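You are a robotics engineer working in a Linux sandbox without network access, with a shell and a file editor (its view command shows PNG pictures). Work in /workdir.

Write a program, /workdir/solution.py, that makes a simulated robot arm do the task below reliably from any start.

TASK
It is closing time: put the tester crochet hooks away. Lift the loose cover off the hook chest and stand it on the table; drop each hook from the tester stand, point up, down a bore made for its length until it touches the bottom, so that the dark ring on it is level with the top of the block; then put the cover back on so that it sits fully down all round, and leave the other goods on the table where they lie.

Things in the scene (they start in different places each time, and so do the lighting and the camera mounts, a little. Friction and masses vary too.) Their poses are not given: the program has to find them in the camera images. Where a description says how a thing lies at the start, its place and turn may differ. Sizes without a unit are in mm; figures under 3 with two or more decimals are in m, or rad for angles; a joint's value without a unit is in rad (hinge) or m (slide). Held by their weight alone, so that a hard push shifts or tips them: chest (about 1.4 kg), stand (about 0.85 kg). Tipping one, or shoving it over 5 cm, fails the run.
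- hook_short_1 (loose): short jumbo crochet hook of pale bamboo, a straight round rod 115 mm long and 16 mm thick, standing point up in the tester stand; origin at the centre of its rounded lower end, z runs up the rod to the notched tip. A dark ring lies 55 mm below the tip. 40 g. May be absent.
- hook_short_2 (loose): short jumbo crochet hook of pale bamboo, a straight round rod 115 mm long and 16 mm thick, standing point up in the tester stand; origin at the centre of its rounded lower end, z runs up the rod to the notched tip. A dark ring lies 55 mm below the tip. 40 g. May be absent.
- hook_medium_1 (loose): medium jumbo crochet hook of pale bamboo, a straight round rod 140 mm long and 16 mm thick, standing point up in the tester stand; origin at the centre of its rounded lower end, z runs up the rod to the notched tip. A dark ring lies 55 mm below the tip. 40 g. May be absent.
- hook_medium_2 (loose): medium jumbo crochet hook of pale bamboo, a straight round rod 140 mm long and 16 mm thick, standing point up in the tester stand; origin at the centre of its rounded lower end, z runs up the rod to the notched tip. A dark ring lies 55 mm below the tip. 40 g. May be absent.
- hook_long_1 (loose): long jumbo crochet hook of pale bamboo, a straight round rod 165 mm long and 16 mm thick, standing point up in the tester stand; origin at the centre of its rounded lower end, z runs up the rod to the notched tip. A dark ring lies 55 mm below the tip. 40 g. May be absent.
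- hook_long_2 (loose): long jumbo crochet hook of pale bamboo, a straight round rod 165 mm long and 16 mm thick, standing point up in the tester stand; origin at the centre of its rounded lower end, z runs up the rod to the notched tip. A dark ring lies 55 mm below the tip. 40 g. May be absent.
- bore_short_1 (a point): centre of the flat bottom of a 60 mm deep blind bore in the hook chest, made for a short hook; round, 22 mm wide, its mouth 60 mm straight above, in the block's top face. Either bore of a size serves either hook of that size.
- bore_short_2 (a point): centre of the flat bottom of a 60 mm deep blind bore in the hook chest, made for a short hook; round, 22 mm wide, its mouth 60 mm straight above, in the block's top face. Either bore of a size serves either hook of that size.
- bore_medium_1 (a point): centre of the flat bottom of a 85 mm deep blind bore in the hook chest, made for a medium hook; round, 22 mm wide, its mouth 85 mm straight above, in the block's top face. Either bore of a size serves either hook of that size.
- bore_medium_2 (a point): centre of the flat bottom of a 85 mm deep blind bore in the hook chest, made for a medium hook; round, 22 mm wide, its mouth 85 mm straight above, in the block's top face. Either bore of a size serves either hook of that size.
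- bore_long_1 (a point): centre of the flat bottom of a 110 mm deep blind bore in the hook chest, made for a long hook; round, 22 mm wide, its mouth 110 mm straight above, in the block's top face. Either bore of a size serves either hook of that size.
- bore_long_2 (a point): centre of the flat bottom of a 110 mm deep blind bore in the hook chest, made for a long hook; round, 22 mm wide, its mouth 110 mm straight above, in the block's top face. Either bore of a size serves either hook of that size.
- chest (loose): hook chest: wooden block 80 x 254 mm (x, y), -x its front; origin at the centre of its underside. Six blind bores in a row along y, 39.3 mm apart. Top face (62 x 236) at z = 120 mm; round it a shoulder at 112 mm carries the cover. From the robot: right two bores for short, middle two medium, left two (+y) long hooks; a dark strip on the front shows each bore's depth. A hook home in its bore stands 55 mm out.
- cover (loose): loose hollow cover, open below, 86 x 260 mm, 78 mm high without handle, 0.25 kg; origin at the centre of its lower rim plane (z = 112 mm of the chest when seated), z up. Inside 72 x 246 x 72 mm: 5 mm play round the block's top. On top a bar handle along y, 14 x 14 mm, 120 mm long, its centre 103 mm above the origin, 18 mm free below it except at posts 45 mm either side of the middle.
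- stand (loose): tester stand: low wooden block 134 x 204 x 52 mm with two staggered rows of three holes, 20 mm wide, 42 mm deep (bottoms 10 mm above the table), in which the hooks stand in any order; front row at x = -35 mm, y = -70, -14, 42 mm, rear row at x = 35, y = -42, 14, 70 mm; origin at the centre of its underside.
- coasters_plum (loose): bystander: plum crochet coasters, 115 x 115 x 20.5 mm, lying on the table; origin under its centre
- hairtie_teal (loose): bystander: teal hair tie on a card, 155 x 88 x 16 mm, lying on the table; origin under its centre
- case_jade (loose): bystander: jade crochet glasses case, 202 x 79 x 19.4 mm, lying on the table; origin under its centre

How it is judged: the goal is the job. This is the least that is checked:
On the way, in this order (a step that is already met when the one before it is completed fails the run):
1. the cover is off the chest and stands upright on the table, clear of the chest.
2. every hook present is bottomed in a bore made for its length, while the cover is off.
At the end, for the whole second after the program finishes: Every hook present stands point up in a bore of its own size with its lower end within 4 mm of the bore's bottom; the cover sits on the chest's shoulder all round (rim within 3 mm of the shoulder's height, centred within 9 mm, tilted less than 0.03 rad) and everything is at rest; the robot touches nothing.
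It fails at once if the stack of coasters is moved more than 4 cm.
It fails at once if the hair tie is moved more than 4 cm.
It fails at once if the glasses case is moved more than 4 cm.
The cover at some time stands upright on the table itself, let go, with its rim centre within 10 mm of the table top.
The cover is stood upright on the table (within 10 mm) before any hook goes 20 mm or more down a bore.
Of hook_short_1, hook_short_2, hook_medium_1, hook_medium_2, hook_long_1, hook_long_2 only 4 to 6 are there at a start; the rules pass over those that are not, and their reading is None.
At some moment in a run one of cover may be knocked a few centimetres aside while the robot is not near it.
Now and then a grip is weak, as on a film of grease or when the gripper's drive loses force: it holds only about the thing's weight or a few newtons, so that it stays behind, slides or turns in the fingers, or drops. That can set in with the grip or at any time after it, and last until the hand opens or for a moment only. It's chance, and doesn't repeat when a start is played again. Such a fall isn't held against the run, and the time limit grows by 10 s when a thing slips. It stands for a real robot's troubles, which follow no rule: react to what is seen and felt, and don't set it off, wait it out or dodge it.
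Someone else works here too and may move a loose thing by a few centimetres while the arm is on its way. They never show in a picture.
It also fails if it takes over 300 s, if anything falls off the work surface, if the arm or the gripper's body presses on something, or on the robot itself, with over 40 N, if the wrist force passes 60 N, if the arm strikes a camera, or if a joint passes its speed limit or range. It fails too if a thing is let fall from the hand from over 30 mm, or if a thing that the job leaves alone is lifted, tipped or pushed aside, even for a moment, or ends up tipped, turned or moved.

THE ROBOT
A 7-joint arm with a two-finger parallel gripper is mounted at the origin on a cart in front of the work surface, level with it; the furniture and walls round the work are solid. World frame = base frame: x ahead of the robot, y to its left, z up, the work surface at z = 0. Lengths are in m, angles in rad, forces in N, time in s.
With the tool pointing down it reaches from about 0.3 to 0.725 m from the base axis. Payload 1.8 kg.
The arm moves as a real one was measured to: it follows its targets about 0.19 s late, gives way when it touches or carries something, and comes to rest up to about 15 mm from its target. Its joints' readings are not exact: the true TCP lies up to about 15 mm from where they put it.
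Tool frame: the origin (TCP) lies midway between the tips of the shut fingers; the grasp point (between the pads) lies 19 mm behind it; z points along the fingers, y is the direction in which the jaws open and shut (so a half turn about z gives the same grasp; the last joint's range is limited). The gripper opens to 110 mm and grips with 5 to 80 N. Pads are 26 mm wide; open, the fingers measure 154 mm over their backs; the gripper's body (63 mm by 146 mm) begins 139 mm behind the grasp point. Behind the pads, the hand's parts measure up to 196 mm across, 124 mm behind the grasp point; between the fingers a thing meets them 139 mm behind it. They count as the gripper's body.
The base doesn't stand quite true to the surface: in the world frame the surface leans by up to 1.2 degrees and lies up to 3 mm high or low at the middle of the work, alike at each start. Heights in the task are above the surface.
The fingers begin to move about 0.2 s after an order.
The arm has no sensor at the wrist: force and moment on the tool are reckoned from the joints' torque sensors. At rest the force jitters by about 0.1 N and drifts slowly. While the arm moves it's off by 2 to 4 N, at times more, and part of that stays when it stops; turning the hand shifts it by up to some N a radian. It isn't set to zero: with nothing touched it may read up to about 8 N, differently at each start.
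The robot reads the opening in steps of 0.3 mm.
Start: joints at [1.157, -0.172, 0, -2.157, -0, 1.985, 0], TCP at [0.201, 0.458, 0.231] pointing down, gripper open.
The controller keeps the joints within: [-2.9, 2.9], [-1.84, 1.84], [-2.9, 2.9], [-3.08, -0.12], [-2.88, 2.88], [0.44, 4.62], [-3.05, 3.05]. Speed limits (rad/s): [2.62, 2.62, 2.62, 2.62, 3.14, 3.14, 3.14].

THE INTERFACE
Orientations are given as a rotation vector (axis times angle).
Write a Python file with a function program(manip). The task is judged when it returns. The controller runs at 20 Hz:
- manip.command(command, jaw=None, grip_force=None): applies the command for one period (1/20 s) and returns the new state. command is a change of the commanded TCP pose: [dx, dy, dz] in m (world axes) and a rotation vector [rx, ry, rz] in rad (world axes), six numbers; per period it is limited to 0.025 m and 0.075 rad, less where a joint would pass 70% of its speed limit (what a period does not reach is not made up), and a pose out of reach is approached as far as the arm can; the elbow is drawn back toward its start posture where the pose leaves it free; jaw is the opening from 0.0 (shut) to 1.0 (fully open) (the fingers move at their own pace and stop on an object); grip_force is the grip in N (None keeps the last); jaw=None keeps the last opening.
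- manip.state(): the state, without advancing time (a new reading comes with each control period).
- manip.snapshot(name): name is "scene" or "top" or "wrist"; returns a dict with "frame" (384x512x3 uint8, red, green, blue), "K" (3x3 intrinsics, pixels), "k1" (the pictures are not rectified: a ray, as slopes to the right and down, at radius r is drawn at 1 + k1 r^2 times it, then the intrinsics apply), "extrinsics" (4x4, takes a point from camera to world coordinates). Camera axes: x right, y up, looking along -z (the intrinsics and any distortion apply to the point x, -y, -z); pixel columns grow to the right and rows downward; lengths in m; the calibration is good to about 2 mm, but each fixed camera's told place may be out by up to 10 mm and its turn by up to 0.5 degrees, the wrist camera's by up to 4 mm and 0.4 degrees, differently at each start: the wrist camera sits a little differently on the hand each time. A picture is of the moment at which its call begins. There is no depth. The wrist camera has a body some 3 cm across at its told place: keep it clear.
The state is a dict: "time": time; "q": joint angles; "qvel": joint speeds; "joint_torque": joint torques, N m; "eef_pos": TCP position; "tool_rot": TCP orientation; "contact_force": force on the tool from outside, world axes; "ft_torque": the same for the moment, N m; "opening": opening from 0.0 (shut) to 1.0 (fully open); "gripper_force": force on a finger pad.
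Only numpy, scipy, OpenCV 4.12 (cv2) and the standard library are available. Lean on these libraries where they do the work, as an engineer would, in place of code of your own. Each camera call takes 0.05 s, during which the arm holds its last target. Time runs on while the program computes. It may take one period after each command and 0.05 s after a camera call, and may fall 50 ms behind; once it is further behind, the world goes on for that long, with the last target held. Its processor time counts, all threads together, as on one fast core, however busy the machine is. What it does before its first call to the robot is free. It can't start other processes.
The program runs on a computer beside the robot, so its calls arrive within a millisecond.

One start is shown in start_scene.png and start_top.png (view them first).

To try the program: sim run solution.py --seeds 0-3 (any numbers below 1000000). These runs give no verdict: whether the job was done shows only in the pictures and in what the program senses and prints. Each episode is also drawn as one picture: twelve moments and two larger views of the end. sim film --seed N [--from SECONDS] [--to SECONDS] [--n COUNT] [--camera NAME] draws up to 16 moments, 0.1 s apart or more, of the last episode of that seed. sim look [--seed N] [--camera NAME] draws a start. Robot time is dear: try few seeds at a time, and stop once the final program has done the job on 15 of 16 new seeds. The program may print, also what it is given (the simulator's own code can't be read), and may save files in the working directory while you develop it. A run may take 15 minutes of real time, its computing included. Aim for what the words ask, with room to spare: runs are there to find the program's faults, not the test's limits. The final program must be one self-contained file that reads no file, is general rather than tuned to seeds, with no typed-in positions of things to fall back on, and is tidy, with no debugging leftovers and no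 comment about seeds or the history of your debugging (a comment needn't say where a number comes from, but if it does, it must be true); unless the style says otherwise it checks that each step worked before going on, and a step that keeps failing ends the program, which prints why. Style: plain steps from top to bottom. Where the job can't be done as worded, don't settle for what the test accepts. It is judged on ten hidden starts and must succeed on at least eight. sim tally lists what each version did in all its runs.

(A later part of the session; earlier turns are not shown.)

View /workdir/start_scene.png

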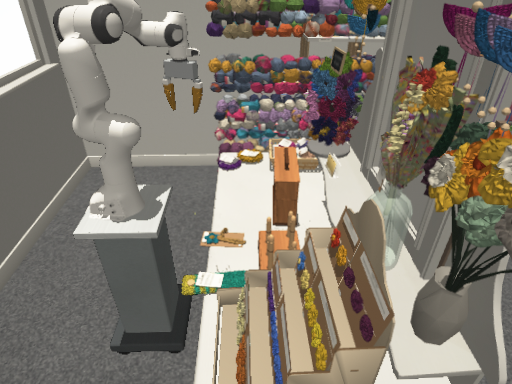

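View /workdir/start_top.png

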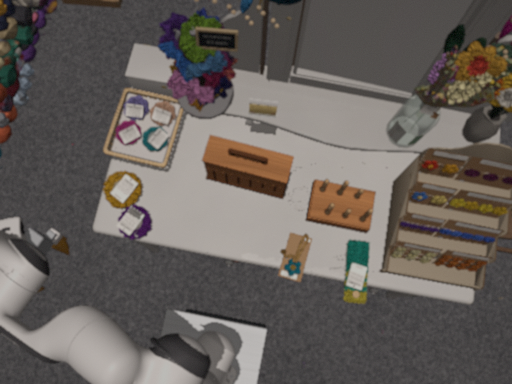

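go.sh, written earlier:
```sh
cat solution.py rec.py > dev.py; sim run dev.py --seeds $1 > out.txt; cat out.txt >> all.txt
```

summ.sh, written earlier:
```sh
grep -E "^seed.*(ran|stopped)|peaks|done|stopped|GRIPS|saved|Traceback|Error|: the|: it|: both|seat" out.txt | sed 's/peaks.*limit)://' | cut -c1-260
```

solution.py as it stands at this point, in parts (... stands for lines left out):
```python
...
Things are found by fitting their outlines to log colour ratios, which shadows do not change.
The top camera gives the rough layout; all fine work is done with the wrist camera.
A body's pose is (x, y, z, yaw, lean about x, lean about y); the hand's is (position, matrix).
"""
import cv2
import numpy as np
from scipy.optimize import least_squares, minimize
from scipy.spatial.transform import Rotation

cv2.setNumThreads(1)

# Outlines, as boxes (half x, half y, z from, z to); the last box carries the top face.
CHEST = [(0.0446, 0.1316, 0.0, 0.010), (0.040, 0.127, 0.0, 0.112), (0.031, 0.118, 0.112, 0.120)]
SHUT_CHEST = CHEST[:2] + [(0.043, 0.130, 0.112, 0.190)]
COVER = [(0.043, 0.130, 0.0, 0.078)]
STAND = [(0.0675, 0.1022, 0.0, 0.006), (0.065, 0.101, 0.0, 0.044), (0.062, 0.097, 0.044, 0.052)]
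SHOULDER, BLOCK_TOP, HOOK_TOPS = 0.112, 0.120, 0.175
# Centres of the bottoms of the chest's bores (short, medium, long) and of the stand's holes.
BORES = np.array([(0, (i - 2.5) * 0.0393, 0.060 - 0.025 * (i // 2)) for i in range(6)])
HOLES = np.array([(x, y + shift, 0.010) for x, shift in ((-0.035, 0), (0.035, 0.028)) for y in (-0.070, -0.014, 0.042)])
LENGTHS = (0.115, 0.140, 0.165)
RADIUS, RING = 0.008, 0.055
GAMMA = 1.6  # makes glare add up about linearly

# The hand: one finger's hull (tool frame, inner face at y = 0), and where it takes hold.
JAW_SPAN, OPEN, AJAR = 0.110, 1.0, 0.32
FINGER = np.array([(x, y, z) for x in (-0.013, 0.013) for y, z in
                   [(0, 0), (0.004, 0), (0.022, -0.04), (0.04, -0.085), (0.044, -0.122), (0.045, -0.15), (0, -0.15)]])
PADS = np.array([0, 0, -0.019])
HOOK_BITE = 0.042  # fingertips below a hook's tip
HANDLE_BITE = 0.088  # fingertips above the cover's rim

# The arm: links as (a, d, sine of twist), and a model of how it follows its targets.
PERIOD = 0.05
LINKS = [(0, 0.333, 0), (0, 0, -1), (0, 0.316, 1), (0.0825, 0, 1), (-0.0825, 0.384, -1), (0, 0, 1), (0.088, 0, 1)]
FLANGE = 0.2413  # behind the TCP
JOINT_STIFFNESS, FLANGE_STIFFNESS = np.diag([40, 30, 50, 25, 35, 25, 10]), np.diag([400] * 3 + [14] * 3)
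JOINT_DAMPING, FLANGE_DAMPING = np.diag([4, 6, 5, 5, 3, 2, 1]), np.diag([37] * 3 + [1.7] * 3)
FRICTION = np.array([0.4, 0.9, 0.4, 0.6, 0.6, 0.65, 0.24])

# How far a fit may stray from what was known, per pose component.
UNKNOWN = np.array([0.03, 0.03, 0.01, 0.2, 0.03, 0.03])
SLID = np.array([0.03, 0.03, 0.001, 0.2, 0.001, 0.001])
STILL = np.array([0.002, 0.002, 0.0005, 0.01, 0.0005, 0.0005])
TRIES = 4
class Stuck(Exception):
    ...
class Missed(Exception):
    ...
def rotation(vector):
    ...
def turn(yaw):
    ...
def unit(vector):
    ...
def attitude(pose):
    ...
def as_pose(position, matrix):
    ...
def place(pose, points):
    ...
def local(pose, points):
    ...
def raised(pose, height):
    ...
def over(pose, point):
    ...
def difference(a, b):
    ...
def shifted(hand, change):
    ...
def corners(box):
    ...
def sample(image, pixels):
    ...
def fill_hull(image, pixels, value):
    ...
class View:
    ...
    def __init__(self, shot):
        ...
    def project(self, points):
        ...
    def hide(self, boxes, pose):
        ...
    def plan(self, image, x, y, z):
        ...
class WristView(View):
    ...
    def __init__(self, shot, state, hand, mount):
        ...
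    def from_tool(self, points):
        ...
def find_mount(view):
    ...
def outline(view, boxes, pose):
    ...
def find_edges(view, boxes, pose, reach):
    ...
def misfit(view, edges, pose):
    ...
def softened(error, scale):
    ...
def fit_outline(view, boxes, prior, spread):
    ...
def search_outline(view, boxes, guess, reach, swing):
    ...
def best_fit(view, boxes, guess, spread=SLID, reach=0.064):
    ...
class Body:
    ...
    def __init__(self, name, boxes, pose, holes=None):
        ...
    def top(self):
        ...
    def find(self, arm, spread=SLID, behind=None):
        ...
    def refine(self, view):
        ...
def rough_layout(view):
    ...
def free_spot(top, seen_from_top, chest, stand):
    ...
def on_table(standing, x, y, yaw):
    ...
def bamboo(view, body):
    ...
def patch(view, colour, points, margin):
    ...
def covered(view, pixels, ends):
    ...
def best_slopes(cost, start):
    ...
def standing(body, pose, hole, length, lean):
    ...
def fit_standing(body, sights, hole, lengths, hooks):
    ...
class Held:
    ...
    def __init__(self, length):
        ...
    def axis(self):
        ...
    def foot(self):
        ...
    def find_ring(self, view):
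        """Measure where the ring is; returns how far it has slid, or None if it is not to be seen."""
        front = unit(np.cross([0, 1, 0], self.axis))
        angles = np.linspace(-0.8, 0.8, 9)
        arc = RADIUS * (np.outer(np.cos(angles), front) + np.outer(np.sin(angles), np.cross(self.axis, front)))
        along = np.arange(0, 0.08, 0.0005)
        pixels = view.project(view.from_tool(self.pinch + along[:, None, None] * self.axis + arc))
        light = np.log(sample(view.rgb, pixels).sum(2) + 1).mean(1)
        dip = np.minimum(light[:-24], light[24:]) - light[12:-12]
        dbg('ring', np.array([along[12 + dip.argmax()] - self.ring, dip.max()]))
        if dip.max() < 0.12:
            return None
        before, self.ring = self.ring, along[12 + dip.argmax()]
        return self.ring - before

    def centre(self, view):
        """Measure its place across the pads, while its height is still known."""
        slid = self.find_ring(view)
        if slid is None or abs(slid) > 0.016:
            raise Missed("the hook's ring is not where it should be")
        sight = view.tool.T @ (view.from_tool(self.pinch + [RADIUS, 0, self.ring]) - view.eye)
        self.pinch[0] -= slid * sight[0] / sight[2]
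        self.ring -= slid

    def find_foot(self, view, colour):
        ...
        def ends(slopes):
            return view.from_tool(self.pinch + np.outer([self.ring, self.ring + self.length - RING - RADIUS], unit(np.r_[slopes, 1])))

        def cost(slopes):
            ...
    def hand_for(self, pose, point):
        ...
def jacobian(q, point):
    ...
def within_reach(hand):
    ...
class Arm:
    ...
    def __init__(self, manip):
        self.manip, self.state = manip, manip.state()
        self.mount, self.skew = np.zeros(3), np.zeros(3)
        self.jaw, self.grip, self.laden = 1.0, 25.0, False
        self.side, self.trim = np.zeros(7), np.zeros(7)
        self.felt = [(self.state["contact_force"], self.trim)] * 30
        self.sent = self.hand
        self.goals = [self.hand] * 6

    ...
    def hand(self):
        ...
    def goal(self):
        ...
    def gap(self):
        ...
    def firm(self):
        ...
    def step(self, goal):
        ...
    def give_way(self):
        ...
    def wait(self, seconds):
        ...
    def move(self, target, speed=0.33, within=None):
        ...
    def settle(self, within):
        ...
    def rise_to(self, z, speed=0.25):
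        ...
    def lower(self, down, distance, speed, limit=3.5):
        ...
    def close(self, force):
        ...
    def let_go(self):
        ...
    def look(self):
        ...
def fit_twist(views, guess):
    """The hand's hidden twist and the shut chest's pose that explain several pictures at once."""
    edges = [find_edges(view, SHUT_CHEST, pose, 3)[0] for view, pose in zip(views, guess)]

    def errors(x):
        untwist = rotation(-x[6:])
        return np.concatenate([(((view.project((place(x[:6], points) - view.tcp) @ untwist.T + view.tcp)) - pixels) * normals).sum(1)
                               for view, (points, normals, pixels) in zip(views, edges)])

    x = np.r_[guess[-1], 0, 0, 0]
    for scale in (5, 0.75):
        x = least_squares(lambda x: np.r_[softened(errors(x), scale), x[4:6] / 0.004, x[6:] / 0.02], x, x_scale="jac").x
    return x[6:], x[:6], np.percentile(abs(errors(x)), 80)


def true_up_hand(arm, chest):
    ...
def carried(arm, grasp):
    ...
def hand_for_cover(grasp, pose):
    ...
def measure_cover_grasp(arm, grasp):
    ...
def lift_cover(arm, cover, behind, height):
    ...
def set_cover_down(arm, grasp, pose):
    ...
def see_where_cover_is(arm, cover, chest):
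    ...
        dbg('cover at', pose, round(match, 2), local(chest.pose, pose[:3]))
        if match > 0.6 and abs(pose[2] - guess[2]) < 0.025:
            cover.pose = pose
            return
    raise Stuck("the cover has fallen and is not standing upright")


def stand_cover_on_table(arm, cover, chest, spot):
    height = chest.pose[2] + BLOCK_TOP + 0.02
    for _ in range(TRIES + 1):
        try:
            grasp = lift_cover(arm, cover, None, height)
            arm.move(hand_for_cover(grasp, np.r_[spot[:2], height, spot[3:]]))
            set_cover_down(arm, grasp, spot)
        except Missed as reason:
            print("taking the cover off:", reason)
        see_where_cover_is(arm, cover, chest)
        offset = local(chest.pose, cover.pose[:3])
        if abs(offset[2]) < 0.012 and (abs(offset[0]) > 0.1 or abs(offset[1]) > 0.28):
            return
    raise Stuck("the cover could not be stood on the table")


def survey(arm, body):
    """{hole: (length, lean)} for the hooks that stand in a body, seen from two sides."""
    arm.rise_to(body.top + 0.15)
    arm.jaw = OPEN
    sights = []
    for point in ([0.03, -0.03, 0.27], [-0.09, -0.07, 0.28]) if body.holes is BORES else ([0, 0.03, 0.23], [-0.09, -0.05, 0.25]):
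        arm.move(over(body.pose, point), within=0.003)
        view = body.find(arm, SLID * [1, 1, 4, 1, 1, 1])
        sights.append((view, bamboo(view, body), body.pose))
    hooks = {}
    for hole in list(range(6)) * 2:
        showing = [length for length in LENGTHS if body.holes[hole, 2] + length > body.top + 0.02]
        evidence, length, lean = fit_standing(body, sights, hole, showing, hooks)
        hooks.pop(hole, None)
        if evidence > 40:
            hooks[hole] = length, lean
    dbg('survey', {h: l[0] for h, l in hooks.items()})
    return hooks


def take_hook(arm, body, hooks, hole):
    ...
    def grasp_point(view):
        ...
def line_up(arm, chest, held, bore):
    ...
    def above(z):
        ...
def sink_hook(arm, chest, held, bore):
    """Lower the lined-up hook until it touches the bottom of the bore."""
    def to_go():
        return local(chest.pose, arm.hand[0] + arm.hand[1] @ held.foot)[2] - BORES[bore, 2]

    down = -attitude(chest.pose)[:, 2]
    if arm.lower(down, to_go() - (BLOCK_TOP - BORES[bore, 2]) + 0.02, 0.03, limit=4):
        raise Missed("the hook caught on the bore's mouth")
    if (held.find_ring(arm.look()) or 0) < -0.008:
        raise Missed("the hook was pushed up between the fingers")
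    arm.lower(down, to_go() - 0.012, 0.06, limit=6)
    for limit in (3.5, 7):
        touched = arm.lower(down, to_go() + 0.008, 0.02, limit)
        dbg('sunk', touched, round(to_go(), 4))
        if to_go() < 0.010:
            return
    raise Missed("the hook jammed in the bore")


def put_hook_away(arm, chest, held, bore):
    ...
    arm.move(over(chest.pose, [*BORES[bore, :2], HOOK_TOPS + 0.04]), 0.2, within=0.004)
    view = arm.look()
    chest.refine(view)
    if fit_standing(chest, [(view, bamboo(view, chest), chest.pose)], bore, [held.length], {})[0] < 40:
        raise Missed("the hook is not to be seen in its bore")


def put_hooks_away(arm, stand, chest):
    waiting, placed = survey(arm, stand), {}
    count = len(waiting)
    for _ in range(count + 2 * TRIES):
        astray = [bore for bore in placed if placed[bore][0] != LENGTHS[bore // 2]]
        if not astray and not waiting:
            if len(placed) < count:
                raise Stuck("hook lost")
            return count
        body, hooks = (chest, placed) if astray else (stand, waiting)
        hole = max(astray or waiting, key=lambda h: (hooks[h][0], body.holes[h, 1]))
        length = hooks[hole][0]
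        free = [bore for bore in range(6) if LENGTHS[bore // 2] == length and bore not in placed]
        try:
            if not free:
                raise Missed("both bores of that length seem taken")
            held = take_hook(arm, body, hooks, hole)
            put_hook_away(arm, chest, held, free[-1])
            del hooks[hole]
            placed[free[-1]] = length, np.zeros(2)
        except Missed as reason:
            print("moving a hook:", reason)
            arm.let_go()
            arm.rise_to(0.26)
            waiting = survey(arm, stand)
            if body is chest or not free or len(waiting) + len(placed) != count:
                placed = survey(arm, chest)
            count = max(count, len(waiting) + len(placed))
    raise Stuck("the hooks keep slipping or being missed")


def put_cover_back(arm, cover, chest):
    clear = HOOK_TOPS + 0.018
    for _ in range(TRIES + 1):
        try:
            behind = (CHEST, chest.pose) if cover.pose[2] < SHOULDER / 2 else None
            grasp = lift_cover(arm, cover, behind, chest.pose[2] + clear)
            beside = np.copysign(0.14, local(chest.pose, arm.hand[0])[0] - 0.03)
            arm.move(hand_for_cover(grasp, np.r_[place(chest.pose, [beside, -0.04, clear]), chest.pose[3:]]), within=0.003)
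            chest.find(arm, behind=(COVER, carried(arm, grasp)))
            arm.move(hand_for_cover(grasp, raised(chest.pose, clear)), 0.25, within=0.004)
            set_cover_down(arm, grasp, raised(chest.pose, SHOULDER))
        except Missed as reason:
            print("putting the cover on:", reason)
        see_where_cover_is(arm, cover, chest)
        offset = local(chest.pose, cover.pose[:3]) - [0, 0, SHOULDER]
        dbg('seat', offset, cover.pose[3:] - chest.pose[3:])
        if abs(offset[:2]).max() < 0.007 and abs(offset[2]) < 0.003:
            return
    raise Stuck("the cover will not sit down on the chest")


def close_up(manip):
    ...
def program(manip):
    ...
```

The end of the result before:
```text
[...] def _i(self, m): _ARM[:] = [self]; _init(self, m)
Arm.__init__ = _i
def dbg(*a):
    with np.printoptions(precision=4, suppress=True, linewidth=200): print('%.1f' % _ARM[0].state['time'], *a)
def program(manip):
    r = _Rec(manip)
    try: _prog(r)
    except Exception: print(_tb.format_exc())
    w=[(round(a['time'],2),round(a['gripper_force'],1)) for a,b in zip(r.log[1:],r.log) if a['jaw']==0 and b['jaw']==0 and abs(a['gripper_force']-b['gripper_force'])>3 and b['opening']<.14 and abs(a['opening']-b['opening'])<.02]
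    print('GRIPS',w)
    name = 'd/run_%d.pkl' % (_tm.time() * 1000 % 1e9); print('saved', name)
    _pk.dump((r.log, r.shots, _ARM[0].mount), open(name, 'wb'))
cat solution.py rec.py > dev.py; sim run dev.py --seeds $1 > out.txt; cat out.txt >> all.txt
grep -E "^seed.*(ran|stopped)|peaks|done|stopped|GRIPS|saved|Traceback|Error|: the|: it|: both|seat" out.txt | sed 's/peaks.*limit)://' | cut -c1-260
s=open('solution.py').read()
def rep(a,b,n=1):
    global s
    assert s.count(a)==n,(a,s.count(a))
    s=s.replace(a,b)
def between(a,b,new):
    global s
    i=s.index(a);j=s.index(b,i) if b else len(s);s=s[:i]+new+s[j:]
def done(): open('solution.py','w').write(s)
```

```bash
cd /workdir && grep -h " ring " all.txt | awk '{gsub(/[\[\]]/,""); print $(NF-1), $NF}' | python3 -c "
import sys,numpy as np
a=np.array([[float(x) for x in l.split()] for l in sys.stdin]); print(len(a)); print(np.percentile(a[:,1],[0,1,5,25,50,100])); print(a[abs(a[:,0])>0.005]); print(a[a[:,1]<0.2])"; ls -t d | head -12; cat out.txt | grep -n -B6 -A3 "ring is not" | head -60; sim tally | tail -30
```

```text
run_220013423.pkl
run_219928788.pkl
run_219902547.pkl
run_219874318.pkl
run_219560277.pkl
run_219556511.pkl
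run_219549972.pkl
run_219465925.pkl
run_218937082.pkl
run_218921869.pkl
run_218867156.pkl
run_218640662.pkl
1089-    77.3 hole 1 [368] [-0.0023 -0.0007]
1090-    79.1 stand [ 0.609  -0.3363  0.0109  0.0386  0.0002 -0.0013] 0.99
1091-    79.1 hole 0 [289] [-0.0102  0.0188]
1092-    81.0 stand refine [-0.0012 -0.0001  0.      0.0045  0.     -0.    ] 0.94
1093-    81.0 hole 0 [859] [-0.0097  0.0171]
1094-    82.9 ring [0.025  0.3483]
1095:    moving a hook: the hook's ring is not where it should be
1096-    85.6 stand [ 0.609  -0.3362  0.0105  0.0372  0.0002 -0.0013] 0.93
1097-    87.0 stand [ 0.6097 -0.3369  0.0092  0.0366  0.0002 -0.0014] 0.99
1098-    87.0 hole 0 [269, 187, 80] [-0.0118  0.0104]
version 1, probe0.py: 12 runs, on seeds 0-11; peak wrist force 0 N, highest fall 0 mm, largest shift of a thing to be left alone 0 mm
version 2, probe1.py: 1 runs, on seeds 0; peak wrist force 2 N, highest fall 0 mm, largest shift of a thing to be left alone 0 mm
version 3, probe1.py: 1 runs, on seeds 0; peak wrist force 3 N, highest fall 0 mm, largest shift of a thing to be left alone 0 mm
version 4, dev.py: 1 runs, on seeds 0; peak wrist force 23 N, highest fall 1 mm, largest shift of a thing to be left alone 2 mm
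version 5, dev.py: 1 runs, on seeds 1; peak wrist force 3 N, highest fall 0 mm, largest shift of a thing to be left alone 0 mm
version 6, dev.py: 1 runs, on seeds 1; peak wrist force 13 N, highest fall 0 mm, largest shift of a thing to be left alone 0 mm
version 7, dev.py: 1 runs, on seeds 1; peak wrist force 5 N, highest fall 0 mm, largest shift of a thing to be left alone 0 mm
version 8, dev.py: 8 runs, on seeds 2-9; peak wrist force 2 N, highest fall 0 mm, largest shift of a thing to be left alone 0 mm
version 9, dev.py: 4 runs, on seeds 1-4; peak wrist force 7 N, highest fall 0 mm, largest shift of a thing to be left alone 0 mm
version 10, dev.py: 8 runs, on seeds 5-12; peak wrist force 35 N, highest fall 7 mm, largest shift of a thing to be left alone 0 mm
The program as it stands hasn't run.
Traceback (most recent call last):
  File "<string>", line 3, in <module>
    a=np.array([[float(x) for x in l.split()] for l in sys.stdin]); print(len(a)); print(np.percentile(a[:,1],[0,1,5,25,50,100])); print(a[abs(a[:,0])>0.005]); print(a[a[:,1]<0.2])
                 ~~~~~^^^
ValueError: could not convert string to float: 'should'
```

```bash
cd /workdir && grep -h " ring \[" all.txt | awk '{gsub(/[\[\]]/," "); print $(NF-1), $NF}' | python3 -c "
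import sys,numpy as np
a=np.array([[float(x) for x in l.split()] for l in sys.stdin]); print(len(a)); print(np.percentile(a[:,1],[0,1,5,25,50,100])); print(a[abs(a[:,0])>0.005]); print(a[a[:,1]<0.2])"
cat > t20.py <<'E'
import pickle,glob,numpy as np
import solution as S
S.dbg=lambda *a:None
for f in sorted(glob.glob('d/run_2*.pkl'))[-12:]:
    log,shots,mount=pickle.load(open(f,'rb'))
    prev=False
    for n,r,st,who in shots:
        if who.startswith('take_hook') and st['opening']<0.2:
            view=S.WristView(r,st,st['hand'],mount); h=S.Held(.115)
            front=S.unit(np.cross([0,1,0],h.axis)); angles=np.linspace(-.8,.8,9)
            arc=S.RADIUS*(np.outer(np.cos(angles),front)+np.outer(np.sin(angles),np.cross(h.axis,front)))
            along=np.arange(0,.08,.0005)
            px=view.project(view.from_tool(h.pinch+along[:,None,None]*h.axis+arc))
            light=np.log(S.sample(view.rgb,px).sum(2)+1).mean(1)
            dip=np.minimum(light[:-24],light[24:])-light[12:-12]
            off=along[12:-12]-h.ring
            w=dip/(1+(off/.015)**2)
            near=abs(off)<.008
            if abs(off[dip.argmax()])>.005 or dip[near].max()<.25 or w.argmax()!=dip.argmax() and abs(w.argmax()-dip.argmax())>1: print(f,round(st['time'],1),'max',off[dip.argmax()].round(4),dip.max().round(2),'w',off[w.argmax()].round(4),dip[w.argmax()].round(2),'near',dip[near].max().round(2))
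E
python3 t20.py
```

```text
381
[0.1079 0.1988 0.2754 0.4302 0.5159 0.7112]
[[-0.007   0.5057]
 [-0.0055  0.5018]
 [-0.007   0.4226]
 [ 0.0105  0.4773]
 [-0.011   0.3237]
 [ 0.006   0.546 ]
 [ 0.027   0.4995]
 [ 0.0235  0.5136]
 [ 0.025   0.3483]]
[[ 0.003   0.1523]
 [ 0.      0.194 ]
 [ 0.004   0.1079]
 [-0.0015  0.1775]]
d/run_218921869.pkl 30.1 max -0.0055 0.49 w -0.0045 0.49 near 0.49
d/run_218937082.pkl 84.5 max -0.005 0.46 w -0.005 0.46 near 0.46
d/run_218937082.pkl 85.3 max -0.0055 0.46 w -0.005 0.45 near 0.46
d/run_219902547.pkl 82.9 max 0.025 0.35 w -0.0015 0.34 near 0.34
d/run_220013423.pkl 30.2 max 0.0245 0.5 w 0.0245 0.5 near 0.0
d/run_220013423.pkl 59.1 max 0.021 0.51 w 0.0205 0.51 near 0.01
```

```bash
cd /workdir && python3 - <<'E'
exec(open('ed.py').read())
rep("from scipy.spatial.transform","from scipy.signal import find_peaks\nfrom scipy.spatial.transform")
between("        dip = np.minimum(light[:-24]","    def centre(",'''        dip = np.minimum(light[:-24], light[24:]) - light[12:-12]
        peaks = find_peaks(dip, height=0.12, distance=12)[0]
        dbg('ring', along[12 + peaks] - self.ring, dip[peaks])
        if not len(peaks):
            return None
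        # The mouth of a hole can look like a ring too, so a near dark band counts for more than a far one.
        slides = along[12 + peaks] - self.ring
        slid = slides[(dip[peaks] / (1 + (slides / 0.015) ** 2)).argmax()]
        self.ring += slid
        return slid

''')
done()
E
grep -h GRIPS all.txt; sh go.sh 5,6,8,0 2>&1 | tail -3; sh summ.sh
```

```text
    GRIPS [(10.57, 45.0), (10.72, 33.6), (10.77, 12.7)]
    GRIPS [(11.88, 45.0), (134.35, 45.0)]
    GRIPS [(11.43, 45.0), (115.64, 45.0)]
    GRIPS [(10.75, 45.0), (30.47, 18.5), (30.52, 3.7), (66.47, 18.4), (66.52, 3.1), (134.44, 45.0)]
    GRIPS [(10.76, 45.0), (103.75, 45.0)]
    GRIPS [(10.29, 45.0), (82.21, 10.1), (82.26, 3.4), (99.01, 45.1), (99.21, 28.4), (111.36, 45.1), (123.86, 45.0), (136.36, 46.8)]
    GRIPS [(10.72, 45.0), (11.53, 37.6), (11.57, 32.7), (135.07, 45.0)]
    GRIPS [(9.79, 45.0), (28.49, 16.3), (37.19, 25.0), (115.42, 45.0), (126.29, 45.0)]
    GRIPS [(10.73, 45.0), (27.35, 12.3), (59.0, 7.8), (69.05, 27.7), (77.59, 7.7), (77.64, 4.5), (140.23, 45.0)]
    GRIPS [(11.83, 45.0), (29.36, 4.1), (58.16, 10.1), (58.21, 2.0), (155.98, 45.0)]
    GRIPS [(11.8, 45.0), (82.88, 5.5), (82.92, 1.4), (109.8, 45.0)]
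    GRIPS [(10.47, 45.0), (81.83, 9.8), (109.77, 45.0)]
seed 5: ran (109.15 s, 2.25 s of it while the program computed)
   {'wrist_N': 7.09, 'joint_speed': 0.33}; upsets: ['cover knocked at 24.4 s']
    107.3 seat [ 0.0005 -0.0006 -0.0002] [-0.0036 -0.0026 -0.0036]
    done: 4 hooks are in the chest and its cover is on
    GRIPS []
    saved d/run_220547481.pkl
seed 6: ran (128.3 s, 3.05 s of it while the program computed)
   {'wrist_N': 6.26, 'joint_speed': 0.34}; upsets: ['cover knocked at 17.5 s']
    moving a hook: the grip on the hook is weak
    putting the cover on: the grip on the cover is weak
    111.1 seat [-0.1176  0.0408 -0.1139] [-0.0127 -0.0041  0.002 ]
    126.3 seat [ 0.0015 -0.0013 -0.0002] [-0.0032 -0.0029 -0.0021]
    done: 4 hooks are in the chest and its cover is on
    GRIPS [(45.61, 4.3), (107.29, 45.0), (107.44, 33.5), (107.49, 17.9), (114.94, 45.0)]
    saved d/run_220594963.pkl
seed 8: ran (124.62 s, 2.17 s of it while the program computed)
   {'wrist_N': 6.94, 'joint_speed': 0.46}; upsets: ['cover knocked at 29.2 s']
    122.7 seat [ 0.0009 -0.0012 -0.0007] [-0.0035 -0.0008 -0.0012]
    done: 5 hooks are in the chest and its cover is on
    GRIPS [(113.16, 23.6), (113.21, 17.7), (113.26, 45.0)]
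    saved d/run_220590880.pkl
seed 0: ran (111.5 s, 2.65 s of it while the program computed)
   {'wrist_N': 6.3, 'joint_speed': 0.5}; upsets: ['cover knocked at 51.6 s']
    109.6 seat [ 0.0013 -0.0001 -0.0004] [-0.0046  0.0001 -0.0039]
    done: 4 hooks are in the chest and its cover is on
    GRIPS []
    saved d/run_220524725.pkl
```

```bash
cd /workdir && cat > t21.py <<'E'
import pickle,glob,numpy as np
n=0
for f in sorted(glob.glob('d/run_2*.pkl')):
    log,shots,mount=pickle.load(open(f,'rb'))
    t=np.array([a['time'] for a in log]); F=np.array([a['gripper_force'] for a in log]); j=np.array([a['jaw'] for a in log]); z=np.array([a['eef_pos'][2] for a in log]); o=np.array([a['opening'] for a in log])
    st=np.where((j[1:]==0)&(j[:-1]!=0))[0]+1
    for s in st:
        e=s
        while e<len(j) and j[e]==0:e+=1
        n+=1
        seg=F[s+12:e]; 
        if len(seg)==0: continue
        ref=45 if F[s:e].max()>35 else 25
        low=np.where(seg<0.8*ref)[0]
        if len(low): print(f[-13:],'close',round(t[s],1),'dur',round(t[e-1]-t[s],1),'onset',round(t[s+12+low[0]]-t[s],2),'len',len(low)/20,'min',seg.min().round(1),'ref',ref,'dz',round(z[s+12+low[0]]-z[s+12],3),'open',o[s:e].min().round(3))
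print(n)
E
python3 t21.py; grep -h upsets all.txt | sed 's/.*upsets//' | cut -c1-250
```

```text
217053859.pkl close 36.9 dur 14.6 onset 0.6 len 13.3 min 20.0 ref 25 dz 0.0 open 0.124
217053859.pkl close 60.8 dur 13.4 onset 0.6 len 6.6 min 20.0 ref 25 dz 0.0 open 0.118
217053859.pkl close 84.3 dur 11.0 onset 1.35 len 8.9 min 20.0 ref 25 dz 0.001 open 0.118
218142570.pkl close 26.6 dur 12.0 onset 0.6 len 10.9 min 6.8 ref 25 dz 0.0 open 0.115
218142570.pkl close 45.1 dur 40.7 onset 0.95 len 0.15 min 3.0 ref 25 dz 0.0 open 0.112
218640662.pkl close 10.2 dur 4.4 onset 0.6 len 3.75 min 0.0 ref 45 dz 0.0 open 0.003
218937082.pkl close 27.8 dur 12.2 onset 2.65 len 0.15 min 2.6 ref 25 dz 0.123 open 0.112
218937082.pkl close 66.0 dur 11.2 onset 0.6 len 0.45 min 0.9 ref 25 dz 0.0 open 0.112
219549972.pkl close 10.4 dur 6.4 onset 1.2 len 5.1 min 32.0 ref 45 dz 0.014 open 0.095
219556511.pkl close 25.5 dur 11.8 onset 2.95 len 8.5 min 14.3 ref 25 dz 0.187 open 0.115
219560277.pkl close 80.5 dur 9.2 onset 1.7 len 0.15 min 2.9 ref 25 dz 0.027 open 0.112
219560277.pkl close 98.7 dur 3.1 onset 0.6 len 2.5 min 25.1 ref 45 dz 0.0 open 0.092
219874318.pkl close 81.3 dur 2.2 onset 0.65 len 1.55 min 8.6 ref 25 dz 0.0 open 0.115
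219928788.pkl close 26.8 dur 2.2 onset 0.65 len 1.55 min 10.6 ref 25 dz 0.0 open 0.121
219928788.pkl close 57.4 dur 11.9 onset 1.65 len 9.75 min 5.7 ref 25 dz 0.026 open 0.112
219928788.pkl close 76.4 dur 2.2 onset 1.15 len 1.05 min 4.2 ref 25 dz 0.019 open 0.112
220013423.pkl close 28.9 dur 2.2 onset 0.65 len 1.55 min 1.6 ref 25 dz 0.0 open 0.115
220013423.pkl close 57.7 dur 1.9 onset 0.65 len 0.6 min 1.3 ref 25 dz 0.0 open 0.101
220590880.pkl close 112.0 dur 8.7 onset 1.2 len 0.1 min 17.7 ref 45 dz 0.012 open 0.092
220594963.pkl close 45.2 dur 2.2 onset 0.65 len 1.55 min 2.5 ref 25 dz 0.0 open 0.115
220594963.pkl close 107.0 dur 1.8 onset 0.6 len 1.15 min 16.4 ref 45 dz 0.0 open 0.092
124
: ['cover knocked at 42.6 s']
: ['cover knocked at 42.6 s']
: ['cover knocked at 50.4 s']
: ['cover knocked at 41.7 s']
: ['cover knocked at 24.4 s']
: ['cover knocked at 17.3 s']
: ['cover knocked at 18.0 s']
: ['cover knocked at 29.2 s']
: ['cover knocked at 49.1 s']
: ['cover knocked at 58.9 s']
: ['cover knocked at 32.3 s']
: ['cover knocked at 17.8 s']
: ['cover knocked at 24.4 s']
: ['cover knocked at 17.5 s']
: ['cover knocked at 29.2 s']
: ['cover knocked at 51.6 s']
```

```bash
cd /workdir && python3 - <<'E'
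exec(open('ed.py').read())
rep('raise Stuck("hook lost")','raise Stuck("a hook is neither in the stand nor in the chest; it must have fallen")')
rep('''            touched = arm.lower(down, to_go() + 0.008, 0.02, limit)
        dbg('sunk', touched,'''.replace('            touched','        touched'),'''        arm.lower(down, to_go() + 0.008, 0.02, limit)
        dbg('sunk',''')
rep('''HOLES = np.array([(x, y + shift, 0.010) for x, shift in ((-0.035, 0), (0.035, 0.028)) for y in (-0.070, -0.014, 0.042)])''',
'''HOLES = np.array([(-0.035, y, 0.010) for y in (-0.070, -0.014, 0.042)]
                 + [(0.035, y, 0.010) for y in (-0.042, 0.014, 0.070)])''')
rep('''            return view.from_tool(self.pinch + np.outer([self.ring, self.ring + self.length - RING - RADIUS], unit(np.r_[slopes, 1])))''',
'''            along = [self.ring, self.ring + self.length - RING - RADIUS]
            return view.from_tool(self.pinch + np.outer(along, unit(np.r_[slopes, 1])))''')
rep('''        untwist = rotation(-x[6:])
        return np.concatenate([(((view.project((place(x[:6], points) - view.tcp) @ untwist.T + view.tcp)) - pixels) * normals).sum(1)
                               for view, (points, normals, pixels) in zip(views, edges)])
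''','''        gaps = []
        for view, (points, normals, pixels) in zip(views, edges):
            untwisted = (place(x[:6], points) - view.tcp) @ rotation(x[6:]) + view.tcp
            gaps.append(((view.project(untwisted) - pixels) * normals).sum(1))
        return np.concatenate(gaps)
''')
rep('''    for point in ([0.03, -0.03, 0.27], [-0.09, -0.07, 0.28]) if body.holes is BORES else ([0, 0.03, 0.23], [-0.09, -0.05, 0.25]):
''','''    for point in CHEST_LOOKOUTS if body.holes is BORES else STAND_LOOKOUTS:
''')
rep('''HANDLE_BITE = 0.088  # fingertips above the cover's rim
''','''HANDLE_BITE = 0.088  # fingertips above the cover's rim
# Where the hand goes, in a body's own frame, to see the hooks in it.
CHEST_LOOKOUTS = [(0.03, -0.03, 0.27), (-0.09, -0.07, 0.28)]
STAND_LOOKOUTS = [(0, 0.03, 0.23), (-0.09, -0.05, 0.25)]
''')
rep('''            arm.move(hand_for_cover(grasp, np.r_[place(chest.pose, [beside, -0.04, clear]), chest.pose[3:]]), within=0.003)
''','''            lookout = np.r_[place(chest.pose, [beside, -0.04, clear]), chest.pose[3:]]
            arm.move(hand_for_cover(grasp, lookout), within=0.003)
''')
rep('''        x = least_squares(lambda x: np.r_[softened(errors(x), scale), x[4:6] / 0.004, x[6:] / 0.02], x, x_scale="jac").x
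''','''        x = least_squares(lambda x: np.r_[softened(errors(x), scale), x[4:6] / 0.004, x[6:] / 0.02],
                          x, x_scale="jac").x
''')
rep("self.jaw, self.grip, self.laden = 1.0, 25.0, False","self.jaw, self.grip, self.laden = OPEN, 25.0, False")
rep('''def stand_cover_on_table(arm, cover, chest, spot):
''','''def stand_cover_on_table(arm, cover, chest, spot):
    """Lift the cover off and stand it at the free spot, until it is seen standing clear of the chest."""
''')
rep('''def put_hooks_away(arm, stand, chest):
''','''def put_hooks_away(arm, stand, chest):
    """Move every hook, longest first, to a free bore of its size; returns how many there were."""
''')
rep('''def put_cover_back(arm, cover, chest):
''','''def put_cover_back(arm, cover, chest):
    """Carry the cover over the hooks and lower it, until it is seen centred and down on the shoulder."""
''')
done()
E
cp solution.py withdbg.py; grep -v "^ *dbg(" withdbg.py > solution.py; grep -n dbg solution.py; awk 'length>120{print FILENAME": "FNR": "length}' solution.py; python3 -m pyflakes solution.py 2>&1 | head; python3 -c "import solution"; wc -l solution.py; sed -i 's/cat solution.py/cat withdbg.py/' go.sh
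sim run solution.py --seeds 100-107 | tee final1.txt
```

```text
solution.py: 196: 121
solution.py: 561: 124
992 solution.py
seed 100: ran (30.52 s, 1.07 s of it while the program computed)
  peaks (forces smoothed over 0.04 s; joint_speed as a share of its limit): {'wrist_N': 4.39, 'joint_speed': 0.33}; upsets: ['cover knocked at 20.6 s']
  printed:
    stopped: the stand cannot be found
seed 101: ran (122.12 s, 4.12 s of it while the program computed)
  peaks (forces smoothed over 0.04 s; joint_speed as a share of its limit): {'wrist_N': 6.48, 'joint_speed': 0.38}; upsets: ['cover knocked at 34.5 s']
  printed:
    moving a hook: the grip on the hook is weak
    done: 4 hooks are in the chest and its cover is on
seed 102: ran (1.5 s, 0.1 s of it while the program computed)
  peaks (forces smoothed over 0.04 s; joint_speed as a share of its limit): {'wrist_N': 0.04, 'joint_speed': 0.0}
  printed:
    stopped: the top picture does not show both the chest and the stand
seed 103: ran (135.22 s, 3.32 s of it while the program computed)
  peaks (forces smoothed over 0.04 s; joint_speed as a share of its limit): {'wrist_N': 6.94, 'joint_speed': 0.47}; upsets: ['cover knocked at 37.7 s']
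  printed:
    moving a hook: the grip on the hook is weak
    done: 5 hooks are in the chest and its cover is on
seed 104: ran (152.3 s, 3.9 s of it while the program computed)
  peaks (forces smoothed over 0.04 s; joint_speed as a share of its limit): {'wrist_N': 7.3, 'joint_speed': 0.36}; upsets: ['cover knocked at 31.8 s']
  printed:
    moving a hook: the grip on the hook is weak
    done: 6 hooks are in the chest and its cover is on
seed 105: ran (119.63 s, 2.73 s of it while the program computed)
  peaks (forces smoothed over 0.04 s; joint_speed as a share of its limit): {'wrist_N': 5.91, 'joint_speed': 0.35}; upsets: ['cover knocked at 50.5 s']
  printed:
    moving a hook: the grip on the hook is weak
    done: 4 hooks are in the chest and its cover is on
seed 106: ran (128.72 s, 2.48 s of it while the program computed)
  peaks (forces smoothed over 0.04 s; joint_speed as a share of its limit): {'wrist_N': 6.28, 'joint_speed': 0.32}; upsets: ['cover knocked at 55.9 s']
  printed:
    done: 5 hooks are in the chest and its cover is on
seed 107: ran (141.4 s, 2.85 s of it while the program computed)
  peaks (forces smoothed over 0.04 s; joint_speed as a share of its limit): {'wrist_N': 5.45, 'joint_speed': 0.34}; upsets: ['cover knocked at 20.1 s']
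  printed:
    done: 6 hooks are in the chest and its cover is on
seed 100 drawn, picture: /workdir/pics/film_50_100.png
seed 101 drawn, picture: /workdir/pics/film_50_101.png
seed 103 drawn, picture: /workdir/pics/film_50_103.png
seed 104 drawn, picture: /workdir/pics/film_50_104.png
seed 105 drawn, picture: /workdir/pics/film_50_105.png
seed 106 drawn, picture: /workdir/pics/film_50_106.png
seed 107 drawn, picture: /workdir/pics/film_50_107.png
8 run
```

```bash
cd /workdir && sh go.sh 100,102; cat out.txt | cut -c1-200; sim look --seed 102 --camera top; cat lib.py show.py
```

View /workdir/pics/film_50_100.png

```text
seed 100: ran (30.69 s, 1.19 s of it while the program computed)
  peaks (forces smoothed over 0.04 s; joint_speed as a share of its limit): {'wrist_N': 5.56, 'joint_speed': 0.33}; upsets: ['cover knocked at 20.6 s']
  printed:
    4.1 chest [ 0.6082  0.0192  0.0069 -0.24   -0.0107  0.0026] 0.93
    5.3 chest [ 0.6126  0.0183  0.0006 -0.2344 -0.0223 -0.008 ] 0.96
    6.9 chest [ 0.6105  0.0212  0.0049 -0.2337 -0.0193 -0.0112] 0.93
    6.9 twist [0.0279 0.01   0.0279] [ 0.6078  0.0267  0.0051 -0.2071  0.0007 -0.0024] 0.3160449830533033
    6.9 spot [ 0.7737  0.448   0.08   -0.2071] [-0.012 -0.007]
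    8.5 cover [ 0.6076  0.0265  0.1175 -0.2058  0.0008 -0.0024] 0.93
    10.2 cover refine [0.0003 0.0004 0.     0.0012 0.     0.    ] 1.0
    12.0 grasp [ 0.0005  0.0005 -0.0002 -0.0013  0.0033 -0.0007] 1.0 0.0114
    15.3 grasp [ 0.0001  0.0001 -0.0006  0.0004  0.0021 -0.0004] 0.93 0.0114
    17.2 touch [-1.5701 -0.5873  6.7712] [-0.0011  0.0001 -0.0044]
    17.4 cover down [ 0.0018  0.0005 -0.0016]
    19.9 cover at [ 0.4498  0.0797  0.0042 -0.2171  0.0086 -0.0059] 1.0 [-0.1656  0.0194 -0.0005]
    21.4 stand [ 0.6306  0.0595  0.0051 -0.2046  0.0007 -0.0024] 0.47
    22.7 stand [ 0.6337  0.0588  0.0051 -0.2063  0.0007 -0.0024] 0.49
    23.7 stand [ 0.6358  0.0581  0.0051 -0.2076  0.0007 -0.0024] 0.54
    24.8 stand [ 0.6393  0.0587  0.0052 -0.205   0.0007 -0.0024] 0.36
    25.9 stand [ 0.6393  0.0583  0.0052 -0.2063  0.0007 -0.0024] 0.36
    27.0 stand [ 0.6394  0.058   0.0052 -0.2069  0.0007 -0.0024] 0.36
    28.2 stand [ 0.6395  0.0576  0.0052 -0.2077  0.0007 -0.0024] 0.36
    stopped: the stand cannot be found
    GRIPS []
    saved d/run_221389813.pkl
seed 102: ran (1.4 s)
  peaks (forces smoothed over 0.04 s; joint_speed as a share of its limit): {'wrist_N': 0.04, 'joint_speed': 0.0}
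  printed:
    stopped: the top picture does not show both the chest and the stand
    GRIPS []
    saved d/run_221339973.pkl
seed 100 drawn, picture: /workdir/pics/film_52_100.png
2 run
picture: /workdir/pics/look_20.png
import numpy as np, cv2, pickle, glob
from scipy.spatial.transform import Rotation as Rot
np.set_printoptions(precision=4,suppress=True,linewidth=160)
def project(s,P):
    E=s['extrinsics'];K=s['K'];c=(np.asarray(P,float)-E[:3,3])@E[:3,:3]
    x=c[...,0]/-c[...,2];y=c[...,1]/c[...,2];f=1+s['k1']*(x*x+y*y)
    return np.stack([K[0,0]*x*f+K[0,2],K[1,1]*y*f+K[1,2]],-1)
def ortho(s,z,res=.002,xr=(.2,.9),yr=(-.6,.6)):
    X,Y=np.meshgrid(np.arange(xr[1],xr[0],-res),np.arange(yr[1],yr[0],-res),indexing='ij')
    uv=project(s,np.stack([X,Y,X*0+z],-1)).astype('f4')
    return cv2.remap(s['frame'],uv[...,0],uv[...,1],cv2.INTER_CUBIC)
def save(n,im): cv2.imwrite(n,np.ascontiguousarray(im[...,::-1]))
DH=[(0,.333,0),(0,0,-np.pi/2),(0,.316,np.pi/2),(.0825,0,np.pi/2),(-.0825,.384,-np.pi/2),(0,0,np.pi/2),(.088,0,np.pi/2)]
def frames(q):
    T=np.eye(4);out=[]
    for (a,d,al),t in zip(DH,q):
        ca,sa,c,s=np.cos(al),np.sin(al),np.cos(t),np.sin(t)
        T=T@np.array([[c,-s,0,a],[s*ca,c*ca,-sa,-d*sa],[s*sa,c*sa,ca,d*ca],[0,0,0,1]]);out.append(T)
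    return out
def jac(q,p):
    F=frames(q);return np.array([np.r_[np.cross(T[:3,2],p-T[:3,3]),T[:3,2]] for T in F]).T
def plot(series,name,w=1800,h=150):
    ims=[]
    for lab,ys in series:
        im=np.full((h,w,3),255,'u1');ys=[np.asarray(y) for y in ys];lo=min(y.min() for y in ys);hi=max(y.max() for y in ys)+1e-9
        if lo<0<hi: z=int(h-3-(0-lo)/(hi-lo)*(h-6));im[z]=170
        for k in range(0,len(ys[0]),20): im[:,int(k/len(ys[0])*w)]=225 if k%100 else 170
        for y,c in zip(ys,[(255,0,0),(0,150,0),(0,0,255),(0,0,0)]):
            cv2.polylines(im,[np.c_[np.arange(len(y))/len(y)*w,h-3-(y-lo)/(hi-lo)*(h-6)].astype('i4')],False,c,1,cv2.LINE_AA)
        cv2.putText(im,f'{lab} {lo:.4f}..{hi:.4f}',(5,15),0,.5,(0,0,0));im[-1]=0;ims.append(im)
    save(name,np.vstack(ims))
from lib import *
import sys
log,S,mount=pickle.load(open(sys.argv[1],'rb'));t0,t1=float(sys.argv[2]),float(sys.argv[3])
crop=len(sys.argv)>4
ims=[]
for n,r,st,who in S:
    if t0<=st['time']<=t1:
        im=(255*(r['frame']/255.)**.7).astype('u1')
        if crop: im=cv2.resize(im[130:330,185:335],None,fx=2,fy=2,interpolation=cv2.INTER_CUBIC)
        cv2.putText(im,'%.1f %s'%(st['time'],who),(3,14),0,.5,(255,0,0));ims.append(im)
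c=6 if crop else 4
while len(ims)%c: ims.append(ims[0]*0)
save('m.png',np.vstack([np.hstack(ims[i:i+c]) for i in range(0,len(ims),c)]))
for a,b in zip(log,log[1:]+log[-1:]): a['prev']=b['hand']
L=[s for s in log if t0<=s['time']<=t1]
e=np.array([np.r_[s['eef_pos']-s['goal'][0],(Rot.from_matrix(s['prev'][1])*Rot.from_matrix(s['goal'][1]).inv()).as_rotvec()] for s in L])
A=lambda k:np.array([s[k] for s in L])
plot([('t0=%.1f pos'%L[0]['time'],A('eef_pos').T),('err',np.clip(e[:,:3].T,-.01,.01)),('rot',np.clip(e[:,3:].T,-.03,.03)),('F',A('contact_force').T),('trim 2 4 5 6',A('trim').T[[1,3,4,5]]),('open',[A('opening')]),('gf',[A('gripper_force')])],'m2.png',h=160)
```

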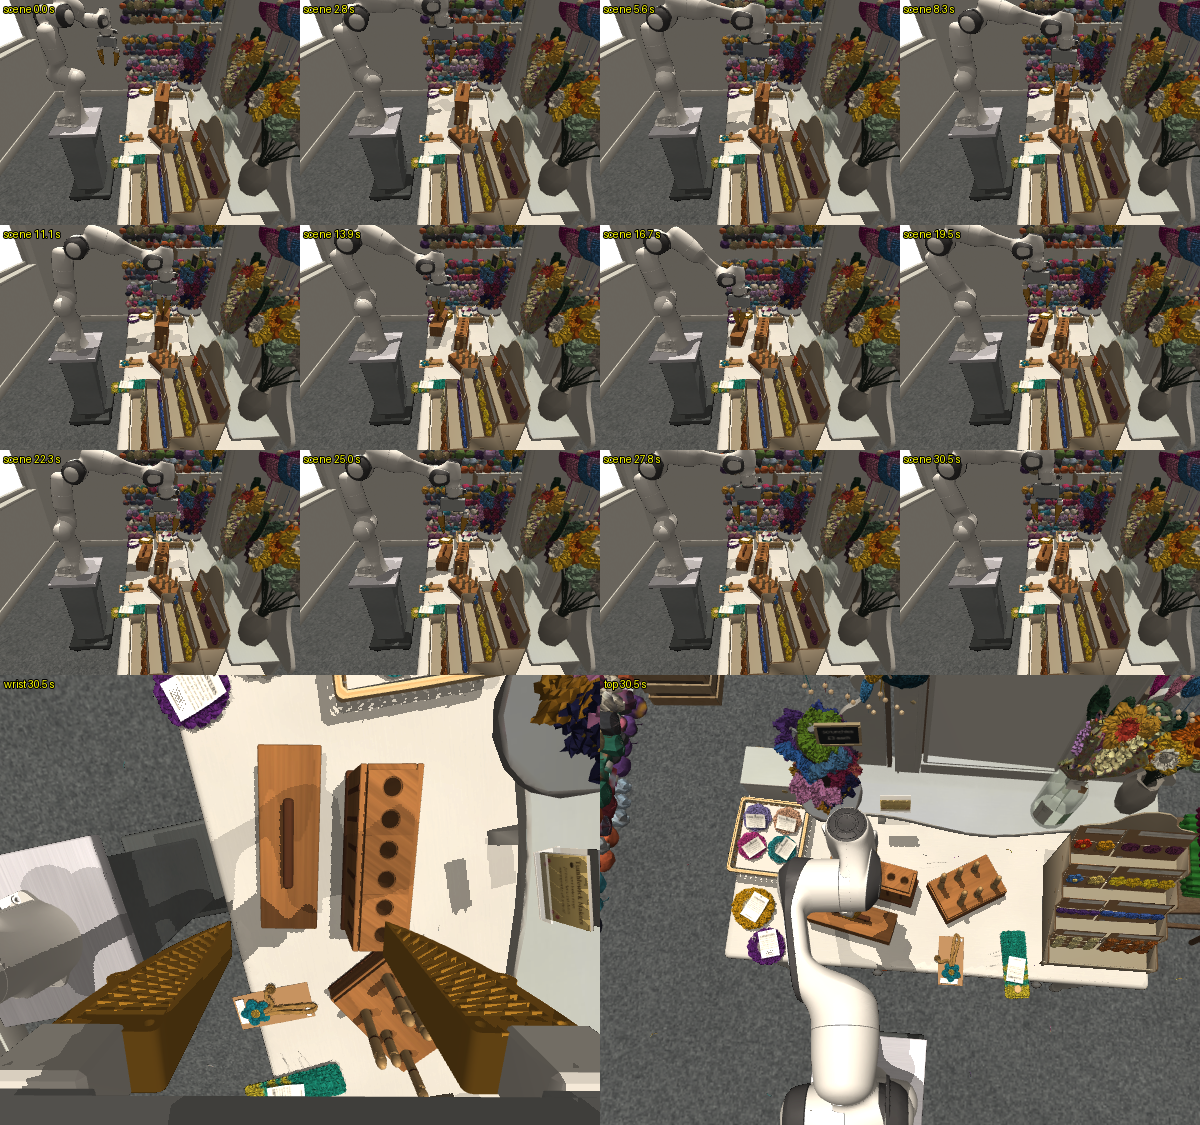

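```bash
cd /workdir && cat > t22.py <<'E'
from lib import *
import solution as S
ims=[]
for f in ['d/run_221389813.pkl','d/run_221339973.pkl']:
    log,shots,mount=pickle.load(open(f,'rb'))
    r=[s[1] for s in shots if s[0]=='top'][0]; v=S.View(r)
    cell=.004;x,y=np.meshgrid(np.arange(.3,.8,cell),np.arange(-.6,.6,cell))
    P=lambda im:cv2.resize(v.plan(im,x,y,.1),None,fx=2.5,fy=2.5,interpolation=cv2.INTER_NEAREST)
    g=lambda im:np.repeat((np.clip(P(im.astype('f4')),0,1)*255).astype('u1')[...,None],3,2)
    ims+=[P(r['frame']),g(v.wood),g(v.wood*(v.tint>.9))]
    print(np.percentile(v.tint[v.wood>0],[5,50,95]))
save('m.png',np.hstack(ims))
E
python3 t22.py; ls *.pkl d | head -60; cat t13.py
```

View /workdir/m.png

```text
[0.5716 0.88   2.0834]
[0.5798 1.0448 1.7721]
d:
P.npy
ident.pkl
p1.pkl
run_217053859.pkl
run_217241806.pkl
run_217733984.pkl
run_218142570.pkl
run_218243454.pkl
run_218244372.pkl
run_218245917.pkl
run_218248755.pkl
run_218274002.pkl
run_218276058.pkl
run_218294648.pkl
run_218295894.pkl
run_218640662.pkl
run_218867156.pkl
run_218921869.pkl
run_218937082.pkl
run_219465925.pkl
run_219549972.pkl
run_219556511.pkl
run_219560277.pkl
run_219874318.pkl
run_219902547.pkl
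run_219928788.pkl
run_220013423.pkl
run_220524725.pkl
run_220547481.pkl
run_220590880.pkl
run_220594963.pkl
run_221339973.pkl
run_221389813.pkl
start_1799216205.051.pkl
start_1799216206.802.pkl
start_1799216206.858.pkl
start_1799216207.806.pkl
start_1799216227.632.pkl
start_1799216232.254.pkl
start_1799216232.712.pkl
start_1799216240.161.pkl
start_1799216244.508.pkl
start_1799216251.399.pkl
start_1799216252.873.pkl
start_1799216257.917.pkl
from lib import *
exec(open('solution.py').read())
def dbg(*a): print(*a)
D=[pickle.load(open(f,'rb')) for f in sorted(glob.glob('d/start*'))];ims=[]
for d in D:
    top=View(d['top']);L=rough_layout(top);c,s=Body('',CHEST,L[0]),Body('',STAND,L[1]);print(L[0][[0,1,3]],end=' ');p=free_spot(top,L,c,s)
    im=ortho(d['top'],0)[:350,:600].copy()
    for b,q in((COVER,p),(CHEST,L[0])):
        P=place(q,corners(b[0]));cv2.polylines(im,[cv2.convexHull(np.c_[(.6-P[:,1])/.002,(.9-P[:,0])/.002].astype('i4'))],True,(0,0,255))
    ims.append(im[:,50:500])
save('m2.png',np.vstack([np.hstack(ims[i*4:i*4+4]) for i in range(3)]))
ls: cannot access '*.pkl': No such file or directory
```

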